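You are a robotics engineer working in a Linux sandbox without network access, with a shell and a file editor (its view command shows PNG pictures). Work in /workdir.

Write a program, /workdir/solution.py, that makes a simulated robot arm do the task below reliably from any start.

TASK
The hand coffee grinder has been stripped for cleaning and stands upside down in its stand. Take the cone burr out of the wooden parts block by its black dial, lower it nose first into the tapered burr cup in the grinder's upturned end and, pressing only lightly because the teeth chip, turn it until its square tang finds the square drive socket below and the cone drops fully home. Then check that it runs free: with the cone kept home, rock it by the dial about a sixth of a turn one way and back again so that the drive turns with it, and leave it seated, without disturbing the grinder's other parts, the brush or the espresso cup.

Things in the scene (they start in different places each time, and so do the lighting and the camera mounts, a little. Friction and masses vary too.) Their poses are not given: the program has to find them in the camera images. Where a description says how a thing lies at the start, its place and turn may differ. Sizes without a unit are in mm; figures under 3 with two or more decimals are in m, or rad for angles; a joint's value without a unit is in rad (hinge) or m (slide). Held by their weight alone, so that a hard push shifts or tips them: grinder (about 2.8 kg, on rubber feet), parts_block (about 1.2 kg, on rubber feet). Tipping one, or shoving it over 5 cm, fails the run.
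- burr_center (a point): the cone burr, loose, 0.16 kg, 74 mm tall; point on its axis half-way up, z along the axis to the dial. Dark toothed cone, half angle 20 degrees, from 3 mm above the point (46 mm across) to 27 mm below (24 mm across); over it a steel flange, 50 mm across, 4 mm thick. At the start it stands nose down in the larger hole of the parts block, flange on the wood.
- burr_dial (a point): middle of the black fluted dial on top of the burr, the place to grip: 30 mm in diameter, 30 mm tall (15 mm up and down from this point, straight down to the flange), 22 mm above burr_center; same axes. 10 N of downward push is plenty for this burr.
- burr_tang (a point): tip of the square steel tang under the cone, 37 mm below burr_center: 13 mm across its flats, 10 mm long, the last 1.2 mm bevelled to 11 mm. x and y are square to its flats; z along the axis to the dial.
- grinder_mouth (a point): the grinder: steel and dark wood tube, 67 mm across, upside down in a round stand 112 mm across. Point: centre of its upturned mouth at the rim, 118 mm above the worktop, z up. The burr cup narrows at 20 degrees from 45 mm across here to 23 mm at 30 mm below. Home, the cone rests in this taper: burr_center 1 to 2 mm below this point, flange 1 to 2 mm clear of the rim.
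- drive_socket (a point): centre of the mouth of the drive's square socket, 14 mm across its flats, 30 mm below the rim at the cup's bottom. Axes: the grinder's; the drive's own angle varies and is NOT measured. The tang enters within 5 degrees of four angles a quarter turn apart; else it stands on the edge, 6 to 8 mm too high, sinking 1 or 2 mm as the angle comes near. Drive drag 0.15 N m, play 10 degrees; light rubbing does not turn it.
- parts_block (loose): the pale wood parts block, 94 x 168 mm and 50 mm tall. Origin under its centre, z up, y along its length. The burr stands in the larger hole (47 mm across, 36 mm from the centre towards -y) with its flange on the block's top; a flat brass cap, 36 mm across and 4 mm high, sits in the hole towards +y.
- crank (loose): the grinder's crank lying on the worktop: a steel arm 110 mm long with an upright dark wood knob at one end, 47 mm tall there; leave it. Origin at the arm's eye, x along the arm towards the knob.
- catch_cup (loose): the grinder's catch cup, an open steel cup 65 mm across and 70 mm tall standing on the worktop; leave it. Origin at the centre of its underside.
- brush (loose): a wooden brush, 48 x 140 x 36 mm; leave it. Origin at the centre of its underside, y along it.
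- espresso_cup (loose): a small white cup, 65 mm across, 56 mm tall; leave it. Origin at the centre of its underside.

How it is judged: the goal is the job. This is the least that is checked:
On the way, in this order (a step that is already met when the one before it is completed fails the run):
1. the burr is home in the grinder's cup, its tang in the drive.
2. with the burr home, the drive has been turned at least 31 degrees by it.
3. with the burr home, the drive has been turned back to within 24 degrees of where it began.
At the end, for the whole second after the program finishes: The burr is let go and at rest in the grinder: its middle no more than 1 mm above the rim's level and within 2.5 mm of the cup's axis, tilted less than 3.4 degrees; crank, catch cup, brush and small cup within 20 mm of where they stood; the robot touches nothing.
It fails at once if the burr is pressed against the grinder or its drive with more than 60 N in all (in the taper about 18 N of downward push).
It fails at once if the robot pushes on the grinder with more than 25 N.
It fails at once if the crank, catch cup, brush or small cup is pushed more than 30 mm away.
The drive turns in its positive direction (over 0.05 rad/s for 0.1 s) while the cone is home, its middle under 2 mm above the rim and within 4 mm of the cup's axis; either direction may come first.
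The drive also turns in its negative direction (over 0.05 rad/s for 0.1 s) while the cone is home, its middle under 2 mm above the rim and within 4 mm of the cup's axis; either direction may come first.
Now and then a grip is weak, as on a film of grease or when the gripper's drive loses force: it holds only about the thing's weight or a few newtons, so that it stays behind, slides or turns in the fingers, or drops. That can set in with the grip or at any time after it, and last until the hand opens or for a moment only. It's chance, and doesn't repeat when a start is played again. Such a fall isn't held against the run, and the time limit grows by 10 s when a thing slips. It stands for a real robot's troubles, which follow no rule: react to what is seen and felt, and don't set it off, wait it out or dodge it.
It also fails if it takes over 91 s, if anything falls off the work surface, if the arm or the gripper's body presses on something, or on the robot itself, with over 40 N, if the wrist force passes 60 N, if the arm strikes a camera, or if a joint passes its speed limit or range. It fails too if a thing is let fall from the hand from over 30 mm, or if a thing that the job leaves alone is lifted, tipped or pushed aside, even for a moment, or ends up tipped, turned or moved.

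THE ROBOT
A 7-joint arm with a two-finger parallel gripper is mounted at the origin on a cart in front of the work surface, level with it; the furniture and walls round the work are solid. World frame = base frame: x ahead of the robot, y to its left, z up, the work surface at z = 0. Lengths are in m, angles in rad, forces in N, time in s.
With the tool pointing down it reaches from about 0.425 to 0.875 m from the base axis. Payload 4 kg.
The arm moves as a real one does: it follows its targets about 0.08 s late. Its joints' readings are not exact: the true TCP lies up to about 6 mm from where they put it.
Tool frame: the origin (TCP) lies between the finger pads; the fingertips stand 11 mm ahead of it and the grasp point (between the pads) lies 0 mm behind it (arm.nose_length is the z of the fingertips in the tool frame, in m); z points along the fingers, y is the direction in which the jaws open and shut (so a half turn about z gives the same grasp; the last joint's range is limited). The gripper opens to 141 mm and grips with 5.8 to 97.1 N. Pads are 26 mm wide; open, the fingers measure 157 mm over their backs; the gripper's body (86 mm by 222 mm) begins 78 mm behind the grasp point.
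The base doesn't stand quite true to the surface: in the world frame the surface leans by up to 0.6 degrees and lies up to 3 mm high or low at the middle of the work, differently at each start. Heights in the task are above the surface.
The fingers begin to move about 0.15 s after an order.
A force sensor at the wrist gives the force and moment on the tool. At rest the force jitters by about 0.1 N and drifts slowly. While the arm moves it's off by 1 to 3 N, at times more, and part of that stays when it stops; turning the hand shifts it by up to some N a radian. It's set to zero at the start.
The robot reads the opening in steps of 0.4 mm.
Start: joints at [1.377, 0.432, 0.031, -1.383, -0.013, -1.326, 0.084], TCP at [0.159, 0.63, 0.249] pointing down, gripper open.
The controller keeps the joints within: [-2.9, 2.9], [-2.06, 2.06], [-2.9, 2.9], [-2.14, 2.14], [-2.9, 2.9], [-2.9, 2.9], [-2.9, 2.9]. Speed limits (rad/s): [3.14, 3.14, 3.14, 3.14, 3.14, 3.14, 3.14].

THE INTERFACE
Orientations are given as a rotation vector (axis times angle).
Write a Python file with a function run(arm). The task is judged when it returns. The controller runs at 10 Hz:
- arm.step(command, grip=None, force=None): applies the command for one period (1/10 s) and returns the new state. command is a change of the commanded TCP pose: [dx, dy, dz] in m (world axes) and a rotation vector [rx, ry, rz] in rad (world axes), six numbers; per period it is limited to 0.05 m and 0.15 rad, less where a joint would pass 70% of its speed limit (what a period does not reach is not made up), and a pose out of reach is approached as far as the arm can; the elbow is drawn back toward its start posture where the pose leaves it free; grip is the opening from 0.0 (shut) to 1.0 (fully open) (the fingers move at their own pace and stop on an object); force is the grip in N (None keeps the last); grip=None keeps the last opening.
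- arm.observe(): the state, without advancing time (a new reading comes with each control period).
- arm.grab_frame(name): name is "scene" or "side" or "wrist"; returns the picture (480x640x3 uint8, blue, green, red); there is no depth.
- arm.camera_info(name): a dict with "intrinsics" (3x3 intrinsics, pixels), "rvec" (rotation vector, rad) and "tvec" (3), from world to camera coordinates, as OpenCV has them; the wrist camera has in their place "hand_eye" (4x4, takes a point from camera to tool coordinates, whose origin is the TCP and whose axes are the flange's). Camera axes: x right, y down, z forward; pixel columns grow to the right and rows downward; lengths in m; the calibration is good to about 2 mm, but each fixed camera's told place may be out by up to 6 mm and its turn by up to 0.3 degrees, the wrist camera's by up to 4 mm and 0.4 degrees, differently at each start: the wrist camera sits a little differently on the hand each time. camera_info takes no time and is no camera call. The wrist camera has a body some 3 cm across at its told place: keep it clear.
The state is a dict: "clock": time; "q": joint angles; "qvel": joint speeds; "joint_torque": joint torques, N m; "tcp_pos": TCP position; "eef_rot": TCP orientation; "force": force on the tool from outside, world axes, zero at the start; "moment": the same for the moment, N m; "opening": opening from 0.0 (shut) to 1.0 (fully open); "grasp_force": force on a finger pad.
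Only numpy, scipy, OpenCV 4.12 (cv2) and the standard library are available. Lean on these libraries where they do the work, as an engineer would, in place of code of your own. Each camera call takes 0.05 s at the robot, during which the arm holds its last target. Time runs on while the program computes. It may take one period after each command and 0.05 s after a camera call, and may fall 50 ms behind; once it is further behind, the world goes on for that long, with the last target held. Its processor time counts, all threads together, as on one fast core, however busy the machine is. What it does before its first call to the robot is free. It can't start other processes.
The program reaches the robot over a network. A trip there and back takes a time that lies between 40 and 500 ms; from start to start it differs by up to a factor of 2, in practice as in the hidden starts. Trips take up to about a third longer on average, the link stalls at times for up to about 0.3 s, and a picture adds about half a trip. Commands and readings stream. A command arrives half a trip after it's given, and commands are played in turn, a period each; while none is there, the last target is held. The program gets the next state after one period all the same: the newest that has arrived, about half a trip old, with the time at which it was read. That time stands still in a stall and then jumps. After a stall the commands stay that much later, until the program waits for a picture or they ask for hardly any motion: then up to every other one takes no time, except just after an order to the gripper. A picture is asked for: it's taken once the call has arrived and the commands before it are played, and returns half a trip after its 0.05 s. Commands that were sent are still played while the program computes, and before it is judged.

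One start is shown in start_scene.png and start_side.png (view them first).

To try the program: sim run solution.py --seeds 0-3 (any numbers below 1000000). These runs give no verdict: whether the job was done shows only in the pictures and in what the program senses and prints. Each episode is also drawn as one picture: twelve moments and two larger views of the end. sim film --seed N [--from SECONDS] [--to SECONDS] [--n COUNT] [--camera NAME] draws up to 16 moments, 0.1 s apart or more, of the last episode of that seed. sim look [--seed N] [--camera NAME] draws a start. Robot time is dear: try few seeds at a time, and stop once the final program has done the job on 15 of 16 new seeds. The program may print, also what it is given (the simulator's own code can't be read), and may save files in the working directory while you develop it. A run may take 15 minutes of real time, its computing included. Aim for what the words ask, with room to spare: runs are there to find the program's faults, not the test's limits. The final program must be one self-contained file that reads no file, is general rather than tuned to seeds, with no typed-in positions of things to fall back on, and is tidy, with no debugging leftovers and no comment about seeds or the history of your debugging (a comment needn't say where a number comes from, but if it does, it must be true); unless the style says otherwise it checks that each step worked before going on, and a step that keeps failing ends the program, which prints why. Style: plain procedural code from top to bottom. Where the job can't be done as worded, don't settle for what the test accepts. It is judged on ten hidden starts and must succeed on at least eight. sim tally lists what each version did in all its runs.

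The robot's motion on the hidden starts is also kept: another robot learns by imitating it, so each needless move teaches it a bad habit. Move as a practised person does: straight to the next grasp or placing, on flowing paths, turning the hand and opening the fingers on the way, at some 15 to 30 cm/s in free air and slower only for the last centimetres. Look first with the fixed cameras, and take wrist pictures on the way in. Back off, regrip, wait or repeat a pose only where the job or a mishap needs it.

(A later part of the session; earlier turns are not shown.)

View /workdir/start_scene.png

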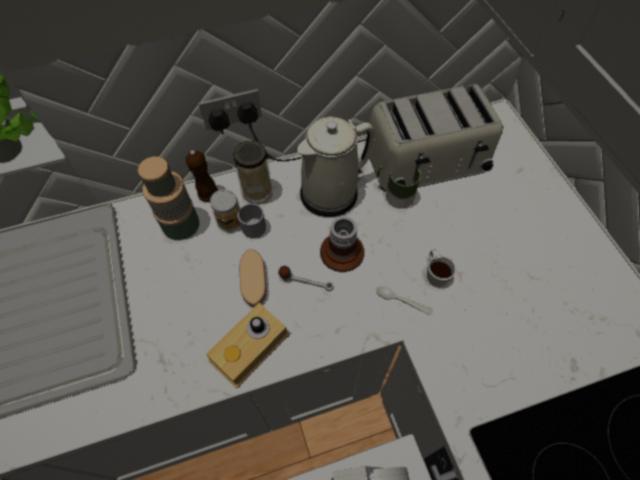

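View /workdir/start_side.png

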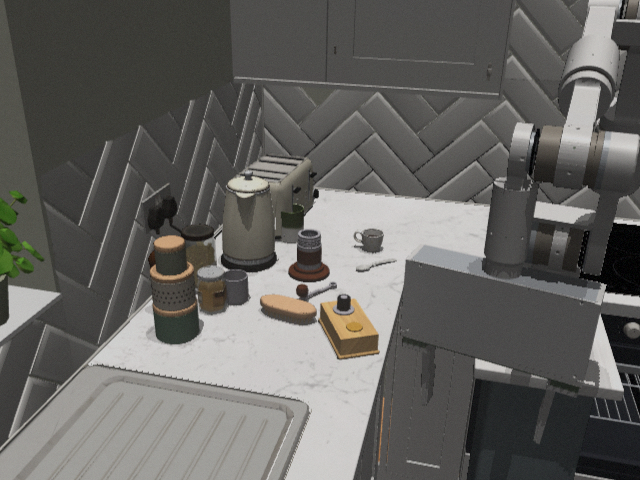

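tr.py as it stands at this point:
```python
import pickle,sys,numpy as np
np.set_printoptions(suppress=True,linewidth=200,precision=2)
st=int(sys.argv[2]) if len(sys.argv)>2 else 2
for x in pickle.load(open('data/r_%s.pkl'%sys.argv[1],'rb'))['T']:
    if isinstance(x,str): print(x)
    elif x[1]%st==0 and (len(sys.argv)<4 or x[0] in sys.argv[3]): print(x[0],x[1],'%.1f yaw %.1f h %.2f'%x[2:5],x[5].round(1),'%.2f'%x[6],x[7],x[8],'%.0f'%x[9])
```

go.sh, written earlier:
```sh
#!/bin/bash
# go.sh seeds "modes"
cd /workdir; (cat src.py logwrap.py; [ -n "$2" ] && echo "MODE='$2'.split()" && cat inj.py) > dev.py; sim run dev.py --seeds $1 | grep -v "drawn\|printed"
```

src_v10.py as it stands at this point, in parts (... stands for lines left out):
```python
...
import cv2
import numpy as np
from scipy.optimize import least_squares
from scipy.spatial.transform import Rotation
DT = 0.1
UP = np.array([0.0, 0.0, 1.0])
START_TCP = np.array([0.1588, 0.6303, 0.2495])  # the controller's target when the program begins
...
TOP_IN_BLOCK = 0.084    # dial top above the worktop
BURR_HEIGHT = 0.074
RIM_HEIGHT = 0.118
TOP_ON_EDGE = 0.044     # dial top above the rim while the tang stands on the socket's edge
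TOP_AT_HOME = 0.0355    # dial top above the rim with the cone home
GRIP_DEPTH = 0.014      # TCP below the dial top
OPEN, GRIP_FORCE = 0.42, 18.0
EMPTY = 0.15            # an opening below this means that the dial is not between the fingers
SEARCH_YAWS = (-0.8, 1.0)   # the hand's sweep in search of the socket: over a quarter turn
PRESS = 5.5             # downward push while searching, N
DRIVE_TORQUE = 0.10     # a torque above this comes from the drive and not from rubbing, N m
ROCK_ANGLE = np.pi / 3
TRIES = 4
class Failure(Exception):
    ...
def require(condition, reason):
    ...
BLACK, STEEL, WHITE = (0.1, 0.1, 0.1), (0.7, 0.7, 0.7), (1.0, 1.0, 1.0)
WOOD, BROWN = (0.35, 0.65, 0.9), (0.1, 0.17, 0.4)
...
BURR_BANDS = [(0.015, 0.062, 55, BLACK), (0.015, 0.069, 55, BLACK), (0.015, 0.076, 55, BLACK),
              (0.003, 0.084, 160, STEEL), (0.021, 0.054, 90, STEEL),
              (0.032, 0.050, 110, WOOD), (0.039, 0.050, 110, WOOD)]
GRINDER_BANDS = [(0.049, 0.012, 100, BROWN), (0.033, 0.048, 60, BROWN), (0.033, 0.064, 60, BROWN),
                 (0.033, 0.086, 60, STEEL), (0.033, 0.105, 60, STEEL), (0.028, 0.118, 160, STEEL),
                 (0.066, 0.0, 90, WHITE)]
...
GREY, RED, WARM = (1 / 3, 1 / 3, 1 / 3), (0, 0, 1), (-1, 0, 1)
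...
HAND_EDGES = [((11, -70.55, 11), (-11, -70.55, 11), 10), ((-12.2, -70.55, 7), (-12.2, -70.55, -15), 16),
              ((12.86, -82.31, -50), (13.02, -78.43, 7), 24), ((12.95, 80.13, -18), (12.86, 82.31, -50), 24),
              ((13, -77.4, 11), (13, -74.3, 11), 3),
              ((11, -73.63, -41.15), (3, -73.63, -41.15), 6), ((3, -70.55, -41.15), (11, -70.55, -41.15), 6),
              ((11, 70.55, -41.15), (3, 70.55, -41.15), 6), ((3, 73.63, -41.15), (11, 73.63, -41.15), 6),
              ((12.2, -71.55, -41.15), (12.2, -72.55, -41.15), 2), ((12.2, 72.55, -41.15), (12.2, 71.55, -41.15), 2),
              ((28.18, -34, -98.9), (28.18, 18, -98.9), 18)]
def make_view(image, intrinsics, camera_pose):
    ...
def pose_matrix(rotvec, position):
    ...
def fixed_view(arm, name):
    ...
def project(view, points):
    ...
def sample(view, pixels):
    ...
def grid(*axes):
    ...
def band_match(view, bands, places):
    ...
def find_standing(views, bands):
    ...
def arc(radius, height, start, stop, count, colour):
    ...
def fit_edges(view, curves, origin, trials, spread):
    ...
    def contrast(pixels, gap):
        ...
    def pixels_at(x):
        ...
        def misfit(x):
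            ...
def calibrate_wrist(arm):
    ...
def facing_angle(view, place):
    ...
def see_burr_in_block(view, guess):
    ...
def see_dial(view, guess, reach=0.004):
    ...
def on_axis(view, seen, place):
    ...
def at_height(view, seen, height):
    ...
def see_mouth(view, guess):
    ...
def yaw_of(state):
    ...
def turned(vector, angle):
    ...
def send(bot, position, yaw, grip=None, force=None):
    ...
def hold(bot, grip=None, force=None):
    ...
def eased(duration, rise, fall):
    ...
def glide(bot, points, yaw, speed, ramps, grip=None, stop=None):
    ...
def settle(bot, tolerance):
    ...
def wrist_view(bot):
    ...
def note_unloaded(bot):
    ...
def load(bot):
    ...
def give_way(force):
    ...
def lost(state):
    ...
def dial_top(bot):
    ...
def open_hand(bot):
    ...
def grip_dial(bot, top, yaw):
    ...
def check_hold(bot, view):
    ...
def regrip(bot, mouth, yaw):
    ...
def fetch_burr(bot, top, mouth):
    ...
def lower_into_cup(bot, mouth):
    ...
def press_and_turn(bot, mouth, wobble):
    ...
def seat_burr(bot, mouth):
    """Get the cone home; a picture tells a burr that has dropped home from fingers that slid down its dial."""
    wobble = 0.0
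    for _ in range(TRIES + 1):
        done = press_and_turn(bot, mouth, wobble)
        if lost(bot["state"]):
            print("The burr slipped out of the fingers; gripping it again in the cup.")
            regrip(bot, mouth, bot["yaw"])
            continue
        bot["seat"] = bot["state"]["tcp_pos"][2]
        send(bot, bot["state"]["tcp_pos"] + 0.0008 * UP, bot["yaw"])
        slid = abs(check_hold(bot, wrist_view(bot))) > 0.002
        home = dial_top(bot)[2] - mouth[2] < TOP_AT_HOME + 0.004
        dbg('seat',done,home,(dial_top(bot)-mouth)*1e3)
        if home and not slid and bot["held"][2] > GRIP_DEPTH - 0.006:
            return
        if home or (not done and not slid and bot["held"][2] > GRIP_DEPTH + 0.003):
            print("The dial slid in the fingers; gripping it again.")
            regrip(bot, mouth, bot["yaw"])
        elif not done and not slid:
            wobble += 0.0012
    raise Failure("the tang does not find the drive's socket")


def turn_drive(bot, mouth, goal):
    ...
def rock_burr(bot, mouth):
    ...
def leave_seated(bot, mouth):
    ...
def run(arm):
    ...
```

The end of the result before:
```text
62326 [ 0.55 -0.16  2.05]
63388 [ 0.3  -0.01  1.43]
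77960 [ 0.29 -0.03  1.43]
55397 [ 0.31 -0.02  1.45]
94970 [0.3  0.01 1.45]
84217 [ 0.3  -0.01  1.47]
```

```bash
cd /workdir && (./go.sh 33; ./go.sh 30; ./go.sh 35-36) | grep -v "raw\|coarse\|k[0-9]*\] $\|k0\]"
```

```text
seed 33: ran (30.67 s, 0.27 s of it while the program computed)
  peaks (forces smoothed over 0.04 s; joint_speed as a share of its limit): {'wrist_N': 5.13, 'joint_speed': 0.25}
    [4.3 k32] burr [450.53 169.63  78.25] 0.99
    [9.6 k81] mouth [529.85 -90.1  111.85] 1.00 [-0.68  5.27 -0.41]
    [9.6 k81] hold 0.40 1.00
    [20.1 k187] stall -0.24 True 5
    [20.2 k188] seat home [ 0.02  0.13 35.26]
    [20.5 k188] hold -0.03 1.00
    [29.3 k274] end -0.89 -2.09 1.00
    The burr is home and the drive ran free both ways.
    P dur 8.9 yaw -46..11 maxFz 6.7 maxlat 2.8 maxM 0.04 h 35.3..47.9 touch [43.0]
    R dur 7.0 yaw 11..18 maxFz 5.9 maxlat 1.9 maxM 0.32 h 35.5..35.9 touch [35.5]
    rock load est 40 drive -59..0 end -4
    log 77960 q4 -1.98
1 run
seed 30: ran (28.38 s, 0.23 s of it while the program computed)
  peaks (forces smoothed over 0.04 s; joint_speed as a share of its limit): {'wrist_N': 7.39, 'joint_speed': 0.28}
    [4.7 k35] burr [555.31 125.27  78.64] 1.00
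    [9.6 k81] mouth [579.01 -12.79 111.63] 1.00 [-6.3   6.94 -1.  ]
    [9.6 k81] hold 0.35 0.92
    [16.9 k154] stall 1.41 True 15
    [17.0 k155] seat home [-0.03  0.13 36.91]
    [17.3 k155] hold 0.23 0.98
    [27.0 k248] end -0.19 -3.05 1.00
    The burr is home and the drive ran free both ways.
    P dur 5.6 yaw -46..-46 maxFz 6.8 maxlat 2.3 maxM 0.01 h 36.9..48.3 touch [36.9]
    R dur 7.4 yaw -46..-46 maxFz 4.5 maxlat 4.9 maxM 0.29 h 35.4..36.0 touch [35.4]
    rock load est 33 drive 0..59 end 4
    log 62326 q4 -1.78
1 run
seed 35: ran (36.12 s, 0.17 s of it while the program computed)
  peaks (forces smoothed over 0.04 s; joint_speed as a share of its limit): {'wrist_N': 5.6, 'joint_speed': 0.23}
    [5.1 k38] burr [511.49 154.14  81.42] 0.99
    [10.6 k89] mouth [ 495.41 -122.33  114.4 ] 1.00 [ 3.92 -1.46 -1.02]
    [10.6 k89] hold 0.59 1.00
    [25.2 k236] stall -0.17 True 5
    [25.3 k237] seat home [-0.24  0.41 35.31]
    [25.7 k237] hold -0.03 1.00
    [34.7 k324] end -0.56 -2.20 1.00
    The burr is home and the drive ran free both ways.
    P dur 12.9 yaw -46..28 maxFz 7.3 maxlat 2.7 maxM 0.04 h 35.4..48.5 touch [42.4]
    R dur 7.0 yaw 28..35 maxFz 3.5 maxlat 4.9 maxM 0.19 h 35.5..35.9 touch []
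    rock load est 33 drive -58..0 end -5
    log 76029 q4 -1.89
seed 36: ran (33.93 s, 0.23 s of it while the program computed)
  peaks (forces smoothed over 0.04 s; joint_speed as a share of its limit): {'wrist_N': 4.58, 'joint_speed': 0.2}
    [5.5 k40] burr [526.26 121.14  80.7 ] 1.00
    [10.7 k88] mouth [ 623.86 -151.74  114.48] 1.00 [ 2.61  2.13 -0.22]
    [10.7 k88] hold 0.17 1.00
    [22.1 k202] stall -0.51 True 5
    [22.2 k203] seat home [-0.13  0.23 34.94]
    [22.5 k203] hold 0.03 1.00
    [32.5 k300] end -0.32 -1.71 1.00
    The burr is home and the drive ran free both ways.
    P dur 9.6 yaw -46..-35 maxFz 6.2 maxlat 2.6 maxM 0.01 h 35.0..51.4 touch [42.0]
    R dur 8.0 yaw -35..-34 maxFz 4.6 maxlat 2.6 maxM 0.18 h 34.9..36.2 touch [34.9]
    rock load est 29 drive 0..58 end 5
    log 63193 q4 -1.85
2 run
```

```bash
cd /workdir && grep -v '^\s*\(dbg\|trace\)(' src.py > solution.py && sed -n '1,35p;185,700p' solution.py; awk 'length>120' solution.py; python -m pyflakes solution.py 2>&1 | head
```

```text
"""Seat the cone burr in the upturned coffee grinder and check that it runs free."""
import cv2
import numpy as np
from scipy.optimize import least_squares
from scipy.spatial.transform import Rotation

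DT = 0.1
UP = np.array([0.0, 0.0, 1.0])
START_TCP = np.array([0.1588, 0.6303, 0.2495])  # the controller's target when the program begins

# The burr is located by the centre of its dial's top, the grinder by the centre of its mouth.
TOP_IN_BLOCK = 0.084    # dial top above the worktop
BURR_HEIGHT = 0.074
RIM_HEIGHT = 0.118
TOP_ON_EDGE = 0.044     # dial top above the rim while the tang stands on the socket's edge
TOP_AT_HOME = 0.0355    # dial top above the rim with the cone home
GRIP_DEPTH = 0.014      # TCP below the dial top

OPEN, GRIP_FORCE = 0.42, 18.0
EMPTY = 0.15            # an opening below this means that the dial is not between the fingers
SEARCH_YAW = -0.8       # the hand's yaw at which the search for the socket begins
SWEEP = 1.8             # how far the hand turns in that search: a little over a quarter turn
SEARCH_PUSH, SEAT_PUSH = 5.5, 4.0   # downward, N
DRIVE_TORQUE = 0.10     # a torque above this comes from the drive and not from rubbing, N m
ROCK_ANGLE = np.pi / 3
TRIES = 4


class Failure(Exception):
    """A step that cannot be completed; the message says why."""


def require(condition, reason):
    if not condition:
        raise Failure(reason)


def see_burr_in_block(view, guess):
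    """Dial top of the burr standing in the block."""
    front = facing_angle(view, guess)
    curves = [arc(0.00838, 0, 0, 6.15, 40, GREY), arc(0.0247, -0.034, front + 1.0, front - 1.0, 24, WARM),
              arc(0.0247, -0.030, front + 2.0, front + 1.4, 12, WARM), arc(0.0247, -0.030, front - 1.4, front - 2.0, 12, WARM)]
    across = np.arange(-0.024, 0.0241, 0.0012)
    shift, found = fit_edges(view, curves, guess, grid(across, across, [0]), np.array([0.02, 0.02, 0.005]))
    return guess + shift, found


def see_dial(view, guess, reach):
    """Dial top of the burr, from its steel cap: exact in direction, but only good to a few mm in distance."""
    across = np.arange(-reach, reach + 0.0001, 0.001)
    trials = grid(across, across, [-0.018, -0.009, 0, 0.006])
    shift, found = fit_edges(view, [arc(0.00835, 0, 0, 6.2, 60, GREY)], guess, trials, np.full(3, 0.01))
    return guess + shift, found


def on_axis(view, seen, place):
    """Where the line of sight to a seen point passes the upright axis through place."""
    ray = seen - view["eye"]
    return view["eye"] + ray * ((place - view["eye"])[:2] @ ray[:2]) / (ray[:2] @ ray[:2])


def at_height(view, seen, height):
    """Where the line of sight to a seen point passes the given height."""
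    ray = seen - view["eye"]
    return view["eye"] + ray * (height - view["eye"][2]) / ray[2]


def see_mouth(view, guess):
    """Centre of the grinder's mouth, from the dark cup's upper edge and the drive at its bottom."""
    curves = [arc(0.02312, 0, 6.2, 0, 72, GREY), arc(0.0115, -0.030, 0, 6.1, 24, GREY)]
    across = np.arange(-0.024, 0.0241, 0.0012)
    shift, found = fit_edges(view, curves, guess, grid(across, across, [0]), np.array([0.02, 0.02, 0.005]))
    return guess + shift, found


# ---------------------------------------------------------------- moving

def yaw_of(state):
    x_axis = Rotation.from_rotvec(state["eef_rot"]).apply([1, 0, 0])
    return np.arctan2(x_axis[1], x_axis[0])


def turned(vector, angle):
    return Rotation.from_rotvec(angle * UP).apply(vector)


def send(bot, position, yaw, grip=None, force=None):
    """One period towards an absolute target; the hand always points straight down."""
    command = np.r_[position - bot["position"], 0, 0, yaw - bot["yaw"]]
    bot.update(position=np.array(position), yaw=yaw, state=bot["arm"].step(command, grip=grip, force=force))
    bot["recent"] = bot["recent"][-2:] + [bot["state"]]
    return bot["state"]


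def hold(bot, grip=None, force=None):
    return send(bot, bot["position"], bot["yaw"], grip, force)


def eased(duration, rise, fall):
    """Progress from 0 to 1, period by period, with smooth ramps of the speed at both ends."""
    time = (np.arange(round(duration / DT)) + 0.5) * DT
    speed = np.sin(np.pi / 2 * np.minimum(1, np.minimum(time / rise, time[::-1] / fall))) ** 2
    return np.cumsum(speed) / speed.sum()


def glide(bot, points, yaw, speed, ramps, grip=None, stop=None):
    """Follow the Bezier curve of the control points, turning on the way. False if stop(state) cut it short."""
    curve = np.array([bot["position"], *points])[:, None]
    t = np.linspace(0, 1, 100)[:, None]
    while len(curve) > 1:
        curve = (1 - t) * curve[:-1] + t * curve[1:]
    length = np.r_[0, np.cumsum(np.linalg.norm(np.diff(curve[0], axis=0), axis=1))]
    first_yaw = bot["yaw"]
    for share in eased(max(length[-1] / speed, abs(yaw - first_yaw) / 0.9) + np.mean(ramps), *ramps):
        position = [np.interp(share * length[-1], length, column) for column in curve[0].T]
        state = send(bot, position, first_yaw + share * (yaw - first_yaw), grip)
        if stop and stop(state):
            return False
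    return True


def settle(bot, tolerance):
    """Hold until the arm has stopped swinging about its target."""
    calm = 0
    for _ in range(25):
        clock = bot["state"]["clock"]
        state = hold(bot)
        if state["clock"] > clock:
            calm = calm + 1 if np.linalg.norm(state["tcp_pos"] - bot["position"]) < tolerance else 0
        if calm == 2:
            return
    bot["position"] = state["tcp_pos"]  # the target was out of reach: carry on from where the arm stands


def wrist_view(bot):
    image = bot["arm"].grab_frame("wrist")
    state = bot["state"] = bot["arm"].observe()
    camera = pose_matrix(state["eef_rot"], state["tcp_pos"]) @ bot["hand_eye"]
    return make_view(image, bot["arm"].camera_info("wrist")["intrinsics"], camera)


def still_view(bot, tolerance):
    """A wrist picture with the arm at rest; pictures lag the joint readings, so a swinging arm spoils them."""
    settle(bot, tolerance)
    view = wrist_view(bot)
    swung = np.linalg.norm(bot["state"]["tcp_pos"] - bot["position"]) > 1.3 * tolerance
    return wrist_view(bot) if swung else view


# ---------------------------------------------------------------- feeling

def note_unloaded(bot):
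    """Record the sensor's reading with nothing touched: its zero shifts as the hand turns."""
    readings = [np.r_[yaw_of(state), state["force"], state["moment"][2]] for state in bot["recent"]]
    bot["unloaded"].append(np.mean(readings, axis=0))


def load(bot):
    """Force on the burr and torque about its axis, from outside."""
    notes, state = np.array(bot["unloaded"]), bot["state"]
    yaws = np.r_[notes[:, 0], yaw_of(state)]
    basis = np.c_[np.ones(len(yaws)), np.cos(yaws), np.sin(yaws)]
    zero = basis[-1] @ np.linalg.lstsq(basis[:-1], notes[:, 1:], rcond=0.02)[0]
    return state["force"] - [zero[0], zero[1], notes[-1, 3]], state["moment"][2] - zero[3]


def give_way(bot, force, tolerated):
    """Sideways step that yields to a sideways force above the tolerated one, unless the arm has yet to follow."""
    size = np.hypot(*force[:2])
    lag = (bot["position"] - bot["state"]["tcp_pos"])[:2]
    if size < tolerated or lag @ force[:2] > 0.0008 * size:
        return np.zeros(2)
    return 3e-5 * force[:2] * (1 - tolerated / size)


def lost(state):
    return state["opening"] < EMPTY


def dial_top(bot):
    """Where the dial top is if the burr has kept its place in the fingers."""
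    return bot["state"]["tcp_pos"] + turned(bot["held"], yaw_of(bot["state"]))


# ---------------------------------------------------------------- the job

def open_hand(bot):
    for _ in range(20):
        if hold(bot, grip=OPEN)["opening"] > 0.3:
            return
    raise Failure("the fingers do not open")


def grip_dial(bot, top, yaw):
    """Move the open hand down round the dial and close it. True if the dial is between the fingers."""
    goal = top - GRIP_DEPTH * UP
    glide(bot, [(goal + np.r_[goal[:2], bot["position"][2]]) / 2, goal], yaw, 0.12, (0.4, 0.8))
    before = bot["state"]
    for _ in range(20):
        state = hold(bot, grip=0.0, force=GRIP_FORCE)
        if state["clock"] > before["clock"] and before["opening"] < 0.25 and before["opening"] - state["opening"] < 0.01:
            bot["held"] = turned(top - before["tcp_pos"], -yaw)
            return not lost(state)
        before = state
    return False


def check_hold(bot, view):
    """Update the burr's place in the fingers from a picture. Returns how far it has slid; infinity if it is gone."""
    expected = dial_top(bot)
    top, found = see_dial(view, expected, 0.008)
    if found < 0.5 or lost(bot["state"]):
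        return np.inf
    top = on_axis(view, top, expected)
    slide = top[2] - expected[2]
    if -0.001 < slide < 0.002:  # a small discrepancy is more likely sideways than up or down
        top = at_height(view, top, expected[2] + 0.3 * slide)
    bot["held"] = turned(top - bot["state"]["tcp_pos"], -yaw_of(bot["state"]))
    return abs(slide)


def regrip(bot, mouth, yaw):
    """Let the burr stand in the cup and take a fresh hold of its dial. True if it stands home."""
    for _ in range(TRIES):
        open_hand(bot)
        view = still_view(bot, 0.0008)
        top, found = see_dial(view, mouth + TOP_ON_EDGE * UP, 0.014)
        require(found > 0.5, "the burr slipped from the fingers and is not standing in the cup")
        if_home, if_on_edge = (at_height(view, top, mouth[2] + height) for height in (TOP_AT_HOME, TOP_ON_EDGE))
        home = top[2] < mouth[2] + TOP_AT_HOME + 0.005 and np.hypot(*(if_home - mouth)[:2]) < 0.0025
        if home:
            top, mouth[:2] = if_home, if_home[:2]
        else:  # it may lean or stand off centre: jaws that close along its offset stand it up on the cup's axis
            offset = if_on_edge - mouth
            top, yaw = mouth + TOP_ON_EDGE * UP, np.arctan2(offset[1], offset[0]) % np.pi - np.pi / 2
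        if grip_dial(bot, top, yaw):
            bot["seat"] = bot["state"]["tcp_pos"][2]
            return home
    raise Failure("the dial cannot be gripped again in the cup")


def fetch_burr(bot, top, mouth):
    """Take the burr from the block and carry it to just beside the grinder's mouth. Returns both places, refined."""
    yaw = np.arctan2(top[1], top[0])
    top_to_mouth = mouth - top  # the fixed cameras' error is much the same for both
    for _ in range(TRIES):
        above = top + 0.04 * UP
        glide(bot, [np.r_[top[:2], max(above[2], bot["position"][2] - 0.03)], above], yaw, 0.3, (0.7, 1.4), grip=OPEN)
        top, found = see_burr_in_block(still_view(bot, 0.0015), top)
        note_unloaded(bot)
        require(found > 0.6, "the burr is not standing in the parts block")
        if grip_dial(bot, top, yaw):
            start, mouth = bot["position"], top + top_to_mouth
            beside = mouth + [0, 0.05, 0.025 + BURR_HEIGHT - GRIP_DEPTH]
            path = [start + 0.10 * UP, np.r_[start[:2], beside[2] + 0.01], beside]
            if glide(bot, path, SEARCH_YAW, 0.28, (0.8, 1.2), stop=lost):
                return top, mouth
        print("The burr slipped from the fingers; looking for it in the parts block.")
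    raise Failure("the burr keeps slipping from the fingers at the parts block")


def lower_into_cup(bot, mouth):
    """Measure the mouth, and lower the tang to just over the socket. Returns the mouth and the burr's slide."""
    view = still_view(bot, 0.0006)
    note_unloaded(bot)
    require(not lost(bot["state"]), "the burr fell from the fingers beside the grinder")
    mouth, found = see_mouth(view, mouth)
    require(found > 0.5, "the wrist camera does not find the grinder's mouth")
    slide = check_hold(bot, view)
    goal = mouth + (TOP_ON_EDGE + 0.0035) * UP - turned(bot["held"], bot["yaw"])
    path = [np.r_[goal[:2], bot["position"][2]], goal + 0.035 * UP, goal]
    if not glide(bot, path, bot["yaw"], 0.1, (0.4, 1.2), stop=lambda state: lost(state) or load(bot)[0][2] > 5):
        send(bot, np.r_[bot["position"][:2], bot["state"]["tcp_pos"][2]], bot["yaw"])
    return mouth, slide


def press_and_turn(bot, mouth, sway):
    """Press lightly and turn until the cone has dropped. Returns "home", "bound" (short of it), "missed" or "lost".

    The target is kept a short lead below the measured height, which bounds the push whatever the link's delay.
    The hand turns only while the burr is borne up, so it stops by itself when the tang finds the socket.
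    It circles by sway meanwhile, most of all along the finger pads, where the jaws do not centre the burr.
    The mouth's place is corrected by what is felt.
    """
    direction = 1 if bot["yaw"] < 0 else -1
    middle = bot["yaw"] + direction * SWEEP / 2
    lead, rate, phase, reversals = 0.001, 0.0, 0.0, 0
    start_lift = 0.0012 if direction > 0 else 0.0  # the hand sinks as an anticlockwise turn begins
    first_touch, borne = None, []
    for _ in range(200):
        if lost(bot["state"]):
            return "lost"
        force, torque = load(bot)
        height = dial_top(bot)[2] - mouth[2]
        borne = borne + [height] if force[2] > 2.2 else []
        if first_touch is None and len(borne) > 2:
            first_touch = height
        sunk = 0.0 if first_touch is None else first_touch - height
        above_home = min(height - TOP_AT_HOME, TOP_ON_EDGE - TOP_AT_HOME - sunk)
        down = above_home < 0.0035
        # A cone that stalls high, or on one side of the taper, may only be binding: give it time to creep home.
        centred = np.hypot(*force[:2]) < 0.6 * force[2]
        patience = 5 if centred and above_home < 0.0012 else 15
        if down and len(borne) >= patience and borne[-patience] - height < 0.0002:
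            return "home" if above_home < (0.0025 if centred else 0.0012) else "bound"
        if torque * direction < -DRIVE_TORQUE and not down:  # the tang has caught: the socket lies just behind
            direction, reversals = -direction, reversals + 1
        if reversals > 3:
            return "bound"
        if direction * (bot["yaw"] - middle) > SWEEP / 2 + (0.4 if reversals or sunk > 0.001 else 0.0):
            return "missed"

        if down or force[2] < 1.5:
            wanted = np.clip(0.8 * torque, -0.1, 0.1) * (abs(torque) > 0.05)
        else:
            wanted = direction * (0.12 if reversals else 0.26) * min(1.0, (force[2] - 1.5) / 2.5)
            phase += 2.1 * abs(wanted)
        rate += np.clip(wanted - rate, -0.15 if rate > 0 else -0.05, 0.15 if rate < 0 else 0.05)
        shortfall = (SEAT_PUSH if down else SEARCH_PUSH) - force[2]
        lead += 0.2 * ((1.9e-4 if shortfall > 0 else 3.5e-4) * shortfall - lead)
        if rate > 0.18:
            lead, start_lift = lead - start_lift, 0.0
        if sway and sunk > 0.001:  # the tang's bevel is in the socket: stay over it
            mouth[:2], sway = dial_top(bot)[:2], 0.0
        mouth[:2] += 1.5 * give_way(bot, force, 1.5) if down else give_way(bot, force, 2.3)
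        held = bot["held"] + sway * min(1.0, phase / 3) * np.array([np.sin(phase), 0.7 * np.cos(phase), 0])
        yaw = bot["yaw"] + rate * DT
        send(bot, np.r_[(mouth - turned(held, yaw))[:2], bot["state"]["tcp_pos"][2] - lead], yaw)
    return "bound"


def seat_burr(bot, mouth):
    """True once the cone is home; a picture tells a burr that has dropped from fingers that slid down its dial."""
    for sway in (0.0, 0.0023):
        outcome = press_and_turn(bot, mouth, sway)
        bot["seat"] = bot["state"]["tcp_pos"][2]
        send(bot, bot["state"]["tcp_pos"] + 0.0008 * UP, bot["yaw"])
        if check_hold(bot, wrist_view(bot)) > 0.0025:
            print("The dial slipped in the fingers; gripping it again in the cup.")
            return regrip(bot, mouth, bot["yaw"])
        if outcome == "home":
            return True
        if outcome == "bound":
            print("The cone binds short of home; letting it drop and gripping it again.")
            return regrip(bot, mouth, bot["yaw"])
        print("The tang did not find the socket in a whole sweep.")
    return False


def put_back(bot, top):
    """Return the burr to its hole in the parts block, which stands it square again."""
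    goal = top + (0.008 - GRIP_DEPTH) * UP
    over_cup, over_block = (np.r_[place[:2], bot["position"][2] + 0.065] for place in (bot["position"], goal))
    path = [over_cup, over_cup, over_block, over_block, goal]
    carried = glide(bot, path, np.arctan2(top[1], top[0]), 0.28, (1.0, 1.6), stop=lost)
    require(carried, "the burr fell from the fingers on the way back to the parts block")
    settle(bot, 0.002)
    open_hand(bot)


def ease_off(bot):
    """Take the push off the cone. Under a firm push the joints stick, and the target has to rise further."""
    rise = 0.001
    for _ in range(15):
        push = load(bot)[0][2]
        if push < 2.5:
            return
        rise = rise + 0.0003 if push > 6.5 else 0.001
        send(bot, np.r_[bot["position"][:2], bot["seat"] + rise], bot["yaw"])


def turn_drive(bot, mouth, goal):
    """Turn the drive to the goal angle with the cone kept home. False if the dial slips or the cone lifts.

    Only turning against the drive's drag is counted, so the play and any slip are left out. The arm's joints
    stick when a turn begins, which sinks the hand if it is anticlockwise and lifts it if clockwise; so the
    height target starts off biased the other way, and the hand turns slowly until the push is light and even.
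    """
    direction = np.sign(goal - bot["drive"])
    if direction > 0:
        ease_off(bot)
    first_yaw = last_yaw = yaw_of(bot["state"])
    axis, rate, idle = mouth[:2], 0.0, 0.0
    relief, bias = 0.0, 0.0008 if direction > 0 else -0.0002
    for _ in range(150):
        force, torque = load(bot)
        yaw = yaw_of(bot["state"])
        if torque * np.sign(yaw - last_yaw) < -DRIVE_TORQUE:
            bot["drive"], idle = bot["drive"] + yaw - last_yaw, 0.0
        else:
            idle += direction * (yaw - last_yaw)
        last_yaw = yaw
        lift = bot["state"]["tcp_pos"][2] - bot["seat"]
        if idle > 0.42 or lost(bot["state"]) or lift > (0.004 if idle else 0.002):
            return False
        under_way = bot["yaw"] - yaw
        remaining = direction * (goal - bot["drive"] - under_way)
        if remaining < 0.03 and abs(under_way) < 0.05:
            return True
        speed = 0.18 if abs(bot["yaw"] - first_yaw) < 0.15 else 0.5
        if force[2] > 5.5 or (lift > 0.0008 and idle):
            speed = 0.08
        speed = min(speed, np.sqrt(0.7 * max(0.0, remaining - 0.02)))
        rate += np.clip(direction * speed - rate, -0.06, 0.06)
        relief += 0.25 * ((2.5e-4 if force[2] > 2 else 1e-4) * (force[2] - 2) - relief)
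        if force[2] > 7.5:
            bias = min(bias + 0.0002, 0.002)
        elif direction < 0 and remaining < 0.1:  # the hand also sinks as a clockwise turn ends
            bias = 0.0008
        else:
            bias = 0.85 * min(bias, 0.0008)
        axis = axis + 0.5 * give_way(bot, force, 1.5)
        target = bot["yaw"] + rate * DT
        send(bot, np.r_[axis - turned(bot["held"], target)[:2], bot["seat"] + relief + bias], target)
    return False


def rock_burr(bot, mouth):
    """Turn the drive a sixth of a turn, to the side where the wrist has more room, and back. False if it unseats."""
    mouth[:] = dial_top(bot) - TOP_AT_HOME * UP
    mishaps = 0
    for goal in (ROCK_ANGLE if bot["yaw"] < 0 else -ROCK_ANGLE, 0.0):
        while not turn_drive(bot, mouth, goal):
            mishaps += 1
            require(mishaps < TRIES, "the drive does not turn with the dial")
            print("The drive did not follow the dial; gripping it again.")
            to_go = goal - bot["drive"]
            if not regrip(bot, mouth, np.clip(bot["yaw"], -1.4 - min(to_go, 0), 1.4 - max(to_go, 0))):
                return False
    return True


def leave_seated(bot, mouth):
    """Let go, draw the hand clear and see that the cone is still home."""
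    home = bot["seat"] + bot["held"][2]
    open_hand(bot)
    glide(bot, [bot["position"] + 0.05 * UP], bot["yaw"], 0.15, (0.4, 0.6))
    view = still_view(bot, 0.001)
    top, found = see_dial(view, np.r_[mouth[:2], home], 0.004)
    require(found > 0.5 and on_axis(view, top, mouth)[2] < home + 0.004, "the burr did not stay seated")


def run(arm):
    state = arm.observe()
    bot = {"arm": arm, "state": state, "position": START_TCP, "yaw": yaw_of(state),
           "recent": [state], "unloaded": [], "drive": 0.0}
    try:
        note_unloaded(bot)
        views = [fixed_view(arm, name) for name in ("scene", "side")]
        bot["hand_eye"], found = calibrate_wrist(arm)
        require(found > 0.5, "the wrist camera does not see the fingers")
        burr, match = find_standing(views, BURR_BANDS)
        require(match > 0.55, "the fixed cameras do not find the burr")
        grinder, match = find_standing(views, GRINDER_BANDS)
        require(match > 0.45, "the fixed cameras do not find the grinder")

        top, mouth = np.r_[burr, TOP_IN_BLOCK], np.r_[grinder, RIM_HEIGHT]
        for attempt in range(1, TRIES):
            top, mouth = fetch_burr(bot, top, mouth)
            mouth, slide = lower_into_cup(bot, mouth)
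            if slide < 0.01:
                home = seat_burr(bot, mouth)
            else:
                print("The burr has nearly slid out of the fingers; gripping it again in the cup.")
                home = regrip(bot, mouth, bot["yaw"])
            if home and rock_burr(bot, mouth):
                break
            print("The burr is not home and may be askew in the fingers; standing it in the parts block again.")
            put_back(bot, top)
            require(attempt < TRIES - 1, "the tang does not find the drive's socket")
        leave_seated(bot, mouth)
        print("The burr is home and the drive ran free both ways.")
    except Failure as failure:
        print(f"Stopped: {failure}.")
              arc(0.0247, -0.030, front + 2.0, front + 1.4, 12, WARM), arc(0.0247, -0.030, front - 1.4, front - 2.0, 12, WARM)]
        if state["clock"] > before["clock"] and before["opening"] < 0.25 and before["opening"] - state["opening"] < 0.01:
```

```bash
cd /workdir && python - <<'E'
s=open('src.py').read()
def rep(a,b):
    global s
    assert s.count(a)==1,a
    s=s.replace(a,b)
rep('''              arc(0.0247, -0.030, front + 2.0, front + 1.4, 12, WARM), arc(''','''              arc(0.0247, -0.030, front + 2.0, front + 1.4, 12, WARM),
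              arc(''')
rep('''        if state["clock"] > before["clock"] and before["opening"] < 0.25 and before["opening"] - state["opening"] < 0.01:
''','''        stopped = state["clock"] > before["clock"] and before["opening"] - state["opening"] < 0.01
        if stopped and before["opening"] < 0.25:
''')
rep("exact in direction, but only","accurate in direction, but only")
rep("DRIVE_TORQUE = 0.10     #","DRIVE_TORQUE = 0.115    #")
rep('''    goal = top + (0.008 - GRIP_DEPTH) * UP
''','''    yaw = np.arctan2(top[1], top[0])
    goal = top + 0.008 * UP - turned(bot["held"], yaw)
''')
rep('''glide(bot, path, np.arctan2(top[1], top[0]), 0.28''','''glide(bot, path, yaw, 0.28''')
rep("for attempt in range(1, TRIES):","for _ in range(TRIES):")
rep('''            require(attempt < TRIES - 1, "the tang does not find the drive's socket")
''','''        else:
            raise Failure("the tang does not find the drive's socket")
''')
rep('''                return False
    return True


def leave''','''                return False
        print(f"The drive is {np.degrees(bot['drive']):+.0f} degrees from where it began.")
    return True


def leave''')
rep('''"""Seat the cone burr in the upturned coffee grinder and check that it runs free."""''','''"""Seat the cone burr in the upturned coffee grinder and check that it runs free.

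The fixed cameras find the burr and the grinder roughly, the wrist camera measures each on the way in, and the
wrist's force sensor guides the search for the socket and the rocking of the drive.
"""''')
rep('''    bot = {"arm": arm,''','''    # position and yaw are the hand's target. Later steps add held, the dial top's place relative to the TCP at
    # zero yaw, and seat, the TCP's height with the cone home.
    bot = {"arm": arm,''')
open('src.py','w').write(s)
E
grep -v '^\s*\(dbg\|trace\)(' src.py > solution.py; awk 'length>120' solution.py; grep -n "m0\|dbg\|trace" solution.py; sim run solution.py --seeds 100-103
```

```text
seed 100: ran (51.31 s, 0.25 s of it while the program computed)
  peaks (forces smoothed over 0.04 s; joint_speed as a share of its limit): {'wrist_N': 7.05, 'joint_speed': 0.29}
  printed:
    The dial slipped in the fingers; gripping it again in the cup.
    The burr is not home and may be askew in the fingers; standing it in the parts block again.
    The drive is +56 degrees from where it began.
    The drive is +4 degrees from where it began.
    The burr is home and the drive ran free both ways.
seed 101: ran (32.53 s, 0.17 s of it while the program computed)
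  peaks (forces smoothed over 0.04 s; joint_speed as a share of its limit): {'wrist_N': 5.54, 'joint_speed': 0.17}
  printed:
    The drive is -57 degrees from where it began.
    The drive is -4 degrees from where it began.
    The burr is home and the drive ran free both ways.
seed 102: ran (41.15 s, 0.12 s of it while the program computed)
  peaks (forces smoothed over 0.04 s; joint_speed as a share of its limit): {'wrist_N': 11.59, 'joint_speed': 0.2}
  printed:
    The tang did not find the socket in a whole sweep.
    The drive is -57 degrees from where it began.
    The drive is -4 degrees from where it began.
    The burr is home and the drive ran free both ways.
seed 103: ran (35.41 s, 0.13 s of it while the program computed)
  peaks (forces smoothed over 0.04 s; joint_speed as a share of its limit): {'wrist_N': 5.83, 'joint_speed': 0.17}
  printed:
    The drive is +56 degrees from where it began.
    The drive is +4 degrees from where it began.
    The burr is home and the drive ran free both ways.
seed 100 drawn, picture: /workdir/pics/film_60_100.png
seed 101 drawn, picture: /workdir/pics/film_60_101.png
seed 102 drawn, picture: /workdir/pics/film_60_102.png
seed 103 drawn, picture: /workdir/pics/film_60_103.png
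4 run
```

View /workdir/pics/film_60_100.png

View /workdir/pics/film_60_102.png

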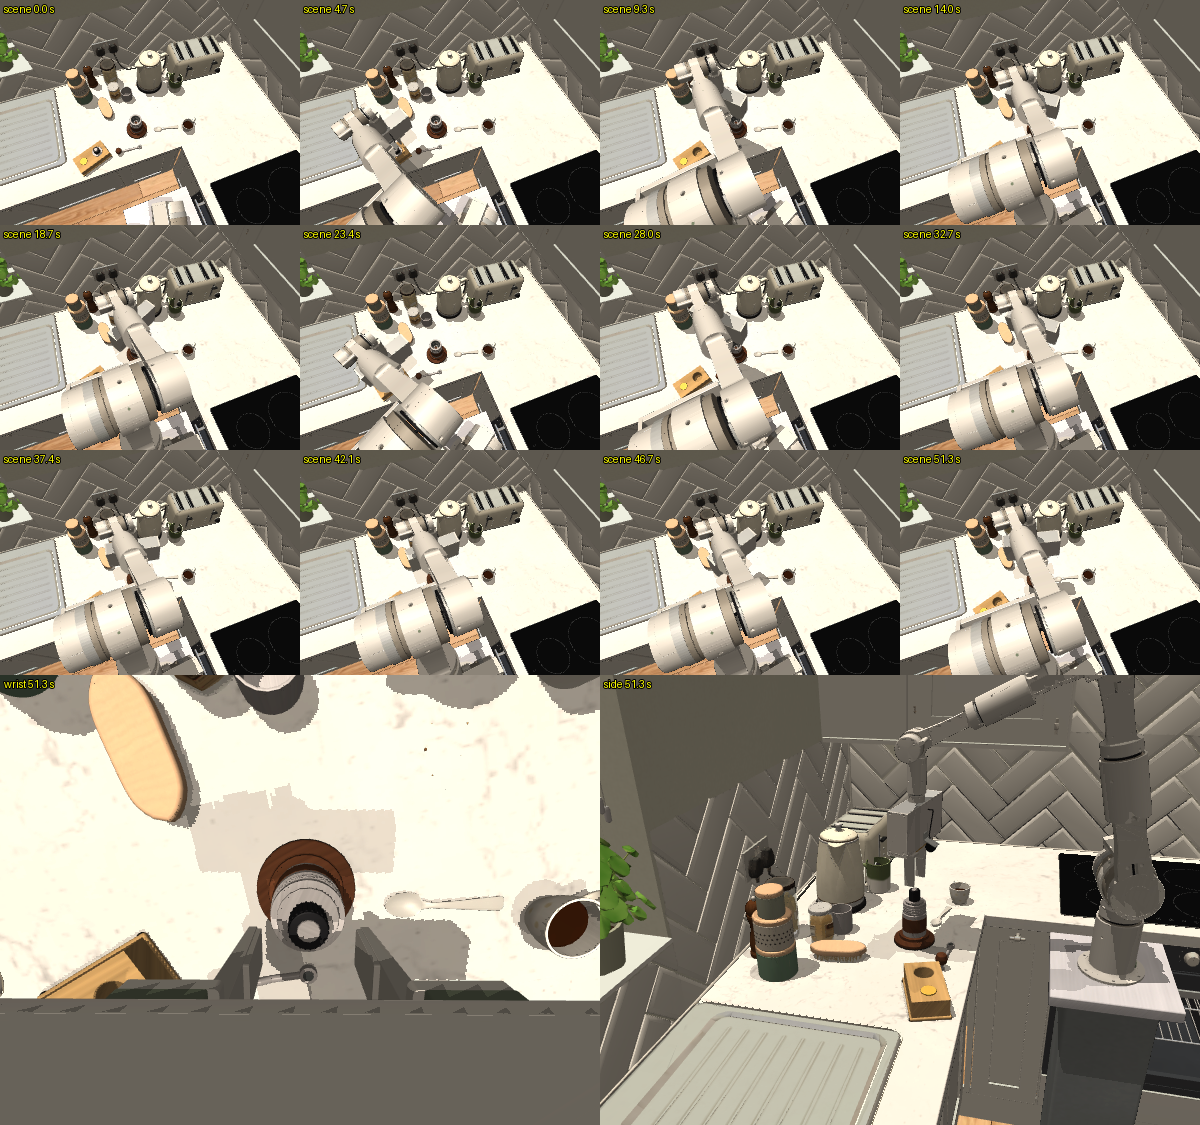

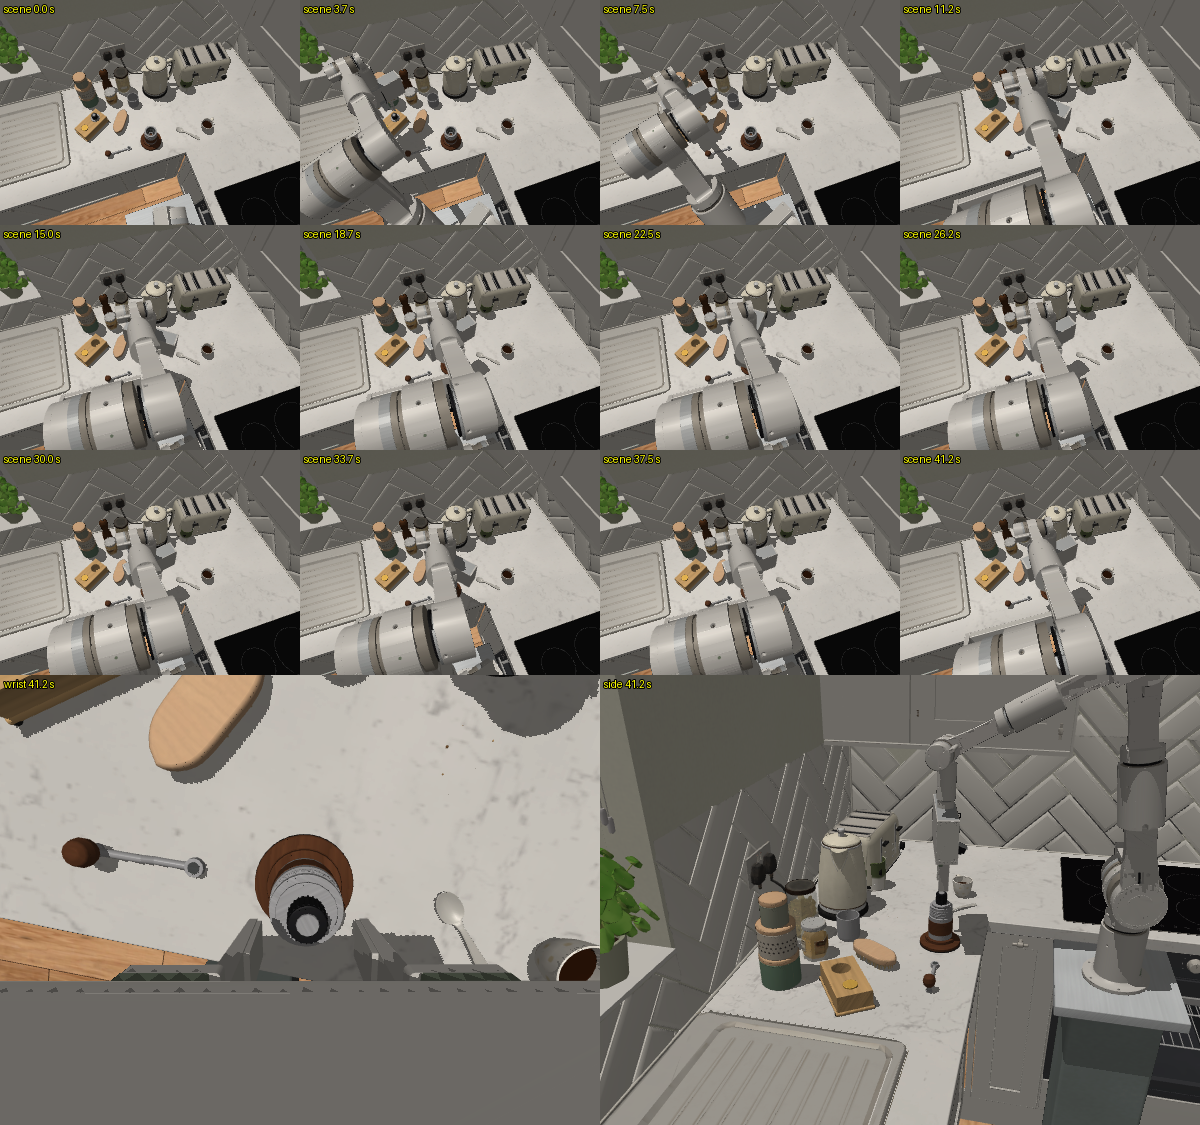

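```bash
cd /workdir && ./go.sh 102 | tee /tmp/o.txt; t=$(grep -o "log [0-9]*" /tmp/o.txt | cut -d' ' -f2); python tr.py $t 3 P | cut -c1-105 | head -70; python a6.py $t
```

```text
seed 102: ran (41.84 s, 0.33 s of it while the program computed)
  peaks (forces smoothed over 0.04 s; joint_speed as a share of its limit): {'wrist_N': 11.63, 'joint_speed': 0.2}
    [1.0 k0] coarse 0.91 [0.66 0.19] 0.94
    [1.1 k0] [ 0.46 -0.07] 0.79
    [5.7 k42] burr [657.86 191.05  78.62] 1.00
    [10.8 k87] mouth [456.82 -65.47 112.45] 1.00 [-1.04 -1.52 -0.17]
    [10.8 k87] 
    [10.8 k87] raw [ 0.25 -0.3  -1.98]
    [10.8 k87] hold -2.88 1.00
    [21.6 k195] seat missed [-0.06 -2.69 42.74]
    [21.9 k195] raw [-0.14 -0.19 -0.67]
    [21.9 k195] hold -0.13 0.98
    The tang did not find the socket in a whole sweep.
    [30.9 k285] stall -0.27 True 5
    [31.0 k286] seat home [-0.87  0.5  35.22]
    [31.3 k286] raw [-0.01  0.08  0.05]
    [31.3 k286] hold 0.04 1.00
    The drive is -57 degrees from where it began.
    The drive is -4 degrees from where it began.
    [40.5 k374] end -2.70 -2.25 1.00
    The burr is home and the drive ran free both ways.
    P dur 18.3 yaw -45..5 maxFz 12.8 maxlat 3.3 maxM 0.06 h 35.2..48.3 touch [42.8]
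    R dur 7.1 yaw 5..11 maxFz 5.8 maxlat 5.0 maxM 0.23 h 35.4..35.8 touch [35.5]
    rock load est 31 drive -59..0 end -5
    log 81484 q4 -1.99
1 run
[1.0 k0] coarse 0.91 [0.66 0.19] 0.94
[1.1 k0] [ 0.46 -0.07] 0.79
[5.7 k42] burr [657.86 191.05  78.62] 1.00
[10.8 k87] mouth [456.82 -65.47 112.45] 1.00 [-1.04 -1.52 -0.17]
[10.8 k87] 
[10.8 k87] raw [ 0.25 -0.3  -1.98]
[10.8 k87] hold -2.88 1.00
P 105 12.6 yaw -45.6 h 47.75 [-0.2 -0.1  0.3] -0.00 [0. 0.] [0.22 1.69] 18
P 108 12.9 yaw -45.8 h 46.95 [ 0.  -0.5  0.4] -0.00 [0. 0.] [0.04 0.6 ] 18
P 111 13.2 yaw -45.8 h 46.12 [0.  0.  0.2] -0.00 [0. 0.] [-0.    0.03] 18
P 114 13.5 yaw -45.8 h 45.33 [-0.2  0.   0.3] 0.00 [0. 0.] [0.02 0.02] 18
P 117 13.8 yaw -45.8 h 44.40 [-0.3  0.   0.2] -0.01 [0. 0.] [-0.02  0.02] 18
P 120 14.1 yaw -45.8 h 43.46 [0.  0.1 0.1] -0.00 [0. 0.] [-0.03  0.01] 18
P 123 14.4 yaw -45.8 h 42.96 [-1.   0.   3.9] -0.00 [0. 0.] [ 0.12 -0.08] 18
P 126 14.7 yaw -45.3 h 42.65 [-2.   0.4  9.4] -0.01 [0. 0.] [ 0.3  -0.21] 18
P 129 15.0 yaw -42.2 h 42.51 [-3.   0.2 11.6] -0.05 [-0.05  0.  ] [ 0.63 -0.55] 18
P 132 15.3 yaw -37.9 h 42.67 [-2.6  0.1 10.3] -0.03 [-0.06 -0.  ] [ 0.77 -0.64] 18
P 135 15.6 yaw -33.4 h 42.76 [-1.7 -0.3  8.7] -0.03 [-0.06 -0.  ] [ 0.75 -0.75] 18
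P 138 15.9 yaw -28.9 h 42.74 [-1.2 -0.5  9.5] -0.03 [-0.06 -0.  ] [ 0.7  -0.94] 18
P 141 16.2 yaw -24.4 h 42.71 [-2.  -0.1  9.6] -0.03 [-0.06 -0.  ] [ 0.61 -1.14] 18
P 144 16.5 yaw -20.2 h 42.72 [-1.7 -0.3  9.6] -0.04 [-0.06 -0.  ] [ 0.51 -1.32] 18
P 147 16.8 yaw -15.5 h 42.72 [-1.7 -0.8  9.1] -0.03 [-0.06 -0.  ] [ 0.39 -1.52] 18
P 150 17.1 yaw -11.2 h 42.72 [-2.1 -0.1  9.4] -0.03 [-0.06 -0.  ] [ 0.31 -1.66] 18
P 153 17.4 yaw -6.7 h 42.71 [-2.5 -0.3  9.8] -0.03 [-0.06 -0.  ] [ 0.23 -1.81] 18
P 156 17.7 yaw -2.2 h 42.73 [-2.6 -0.3  9.8] -0.03 [-0.08 -0.  ] [ 0.15 -1.93] 18
P 159 18.0 yaw 2.0 h 42.74 [-2.1 -0.6  9.4] -0.03 [-0.09 -0.  ] [ 0.09 -2.03] 18
P 162 18.3 yaw 6.6 h 42.74 [-2.6  0.2 10. ] -0.03 [-0.12 -0.  ] [ 0.02 -2.12] 18
P 165 18.6 yaw 11.2 h 42.72 [-2.8 -0.3  9.9] -0.03 [-0.14 -0.  ] [-0.06 -2.2 ] 18
P 168 18.9 yaw 15.5 h 42.73 [-2.4 -0.1  9.1] -0.03 [-0.15 -0.  ] [-0.08 -2.24] 18
P 171 19.2 yaw 19.9 h 42.73 [-1.2 -0.6  9. ] -0.03 [-0.15 -0.  ] [-0.05 -2.29] 18
P 174 19.5 yaw 24.6 h 42.72 [-1.2  0.1 10.1] -0.03 [-0.15 -0.  ] [-0.04 -2.34] 18
P 177 19.8 yaw 28.9 h 42.73 [-1.8  0.   9.3] -0.03 [-0.15 -0.  ] [-0.04 -2.38] 18
P 180 20.1 yaw 33.5 h 42.73 [-1.2 -0.6  9.2] -0.03 [-0.15 -0.  ] [-0.05 -2.41] 18
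P 183 20.4 yaw 37.7 h 42.73 [-1.6 -0.1  9.5] -0.03 [-0.15 -0.  ] [-0.05 -2.44] 18
P 186 20.7 yaw 42.3 h 42.73 [-1.4  0.3  9. ] -0.03 [-0.15 -0.  ] [-0.05 -2.48] 18
P 189 21.0 yaw 46.9 h 42.73 [-1.5 -0.3  9.4] -0.03 [-0.15 -0.  ] [-0.06 -2.55] 18
P 192 21.3 yaw 51.2 h 42.73 [-1.4 -0.   9.1] -0.03 [-0.15 -0.  ] [-0.06 -2.61] 18
[21.6 k195] seat missed [-0.06 -2.69 42.74]
[21.9 k195] raw [-0.14 -0.19 -0.67]
[21.9 k195] hold -0.13 0.98
P 195 21.9 yaw 58.3 h 42.69 [-1.2  0.2  9.4] -0.03 [-0.15 -0.  ] [-0.05 -2.78] 18
P 198 22.2 yaw 58.1 h 42.59 [-2.3  0.2 11.7] -0.03 [-0.15 -0.  ] [ 0.11 -2.55] 18
P 201 22.5 yaw 56.0 h 42.73 [-0.2 -0.1  8.5] -0.01 [-0.15 -0.  ] [-0.22 -2.71] 18
P 204 22.8 yaw 51.9 h 42.86 [-0.9 -1.4  4.9] 0.01 [-0.15 -0.  ] [-0.14 -2.18] 18
P 207 23.1 yaw 46.9 h 42.84 [-0.3 -1.7  2.9] -0.01 [-0.15 -0.01] [0.42 0.2 ] 18
P 210 23.4 yaw 43.5 h 42.88 [ 0.  -0.1  2.2] 0.00 [-0.15 -0.01] [-0.14 -0.02] 18
P 213 23.7 yaw 41.3 h 42.91 [-0.3 -0.   1.8] 0.01 [-0.15 -0.01] [-0.23  0.41] 18
P 216 24.0 yaw 40.8 h 42.45 [0.2 1.2 6.7] 0.03 [-0.15 -0.01] [-0.74 -0.2 ] 18
P 219 24.3 yaw 38.8 h 42.35 [-0.3  1.3  7.7] 0.03 [-0.15 -0.01] [-0.78  0.17] 18
P 222 24.6 yaw 34.5 h 42.52 [-1.8  0.3  6.1] 0.03 [-0.15 -0.01] [-0.33  0.85] 18
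P 225 24.9 yaw 30.2 h 42.54 [-1.6  2.3  5.4] 0.03 [-0.17  0.02] [ 0.07 -0.03] 18
P 228 25.2 yaw 25.7 h 42.85 [-0.3  1.7  3.6] 0.01 [-0.17  0.03] [-0.12 -1.33] 18
P 231 25.5 yaw 21.2 h 42.78 [ 0.3 -0.5  3.6] 0.01 [-0.17  0.03] [-0.04 -0.46] 18
P 234 25.8 yaw 16.9 h 42.73 [-0.2 -0.6  4.2] 0.00 [-0.17  0.03] [ 0.51 -0.09] 18
P 237 26.1 yaw 14.2 h 42.71 [-0.6 -0.1  4.4] 0.01 [-0.17  0.03] [0.58 0.01] 18
P 240 26.4 yaw 10.3 h 42.41 [0.5 1.1 8. ] 0.01 [-0.17  0.03] [0.08 0.22] 18
P 243 26.7 yaw 6.0 h 41.28 [ 0.1 -0.1  0.1] 0.00 [-0.95  0.43] [-1.9   1.16] 18
P 246 27.0 yaw 4.8 h 41.30 [-0.7 -0.   0.1] 0.01 [-0.95  0.43] [-1.72  0.94] 18
P 249 27.3 yaw 4.7 h 40.62 [-0.5  0.2  0.1] -0.00 [-0.95  0.43] [-1.69  0.4 ] 18
P 252 27.6 yaw 4.7 h 39.93 [-0.2  0.3  0.1] 0.00 [-0.95  0.43] [-1.74  0.23] 18
P 255 27.9 yaw 4.7 h 39.42 [-1.   0.2  0.4] 0.01 [-0.95  0.43] [-1.02  0.51] 18
P 258 28.2 yaw 4.8 h 39.13 [-2.6  0.4  1.3] 0.02 [-0.96  0.43] [-0.49  0.56] 18
P 261 28.5 yaw 4.8 h 38.51 [-2.4  0.4  1.6] 0.02 [-1.05  0.45] [-0.57  0.55] 18
P 264 28.8 yaw 4.8 h 37.92 [-1.9  0.1  1.3] 0.01 [-1.14  0.46] [-0.78  0.54] 18
P 267 29.1 yaw 4.8 h 37.44 [-1.5  0.3  1.1] 0.01 [-1.15  0.46] [-0.94  0.53] 18
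P 270 29.4 yaw 4.8 h 36.98 [-1.2  0.4  0.7] 0.02 [-1.15  0.46] [-1.03  0.52] 18
P 273 29.7 yaw 4.8 h 36.49 [-0.9  0.5  0.8] 0.01 [-1.15  0.46] [-1.08  0.51] 18
P 276 30.0 yaw 4.8 h 35.98 [-0.7  0.7  0.8] 0.01 [-1.15  0.46] [-1.11  0.51] 18
P 279 30.3 yaw 4.8 h 35.59 [-0.5  0.7  1.5] 0.01 [-1.15  0.46] [-1.    0.51] 18
P 282 30.6 yaw 4.8 h 35.33 [-0.9  0.7  3.6] 0.01 [-1.15  0.46] [-0.91  0.51] 18
81484 2 op 0.21 yaw -46 [ 0.66  0.04 13.36] [ 0.93  0.05 14.  ] tang-top [0.83 0.08] tang [1.76 0.14] 1.00
81484 3 op 0.21 yaw -46 [ 0.78  0.05 13.59] [ 0.95  0.06 14.  ] tang-top [0.81 0.12] tang [1.76 0.18] 0.93
81484 4 op 0.21 yaw 58 [ 0.1   0.06 11.97] [ 0.97  0.12 14.  ] tang-top [0.84 0.34] tang [1.81 0.46] 1.00
81484 5 op 0.21 yaw 5 [ 0.42  0.14 12.67] [ 0.99  0.18 14.  ] tang-top [ 0.48 -0.4 ] tang [ 1.47 -0.22] 0.82
81484 6 op 0.42 yaw 15 [  0.08  -1.01 -39.1 ] [  0.08  -1.01 -39.1 ] tang-top [0.75 0.11] tang [ 0.84 -0.9 ] 0.97
```

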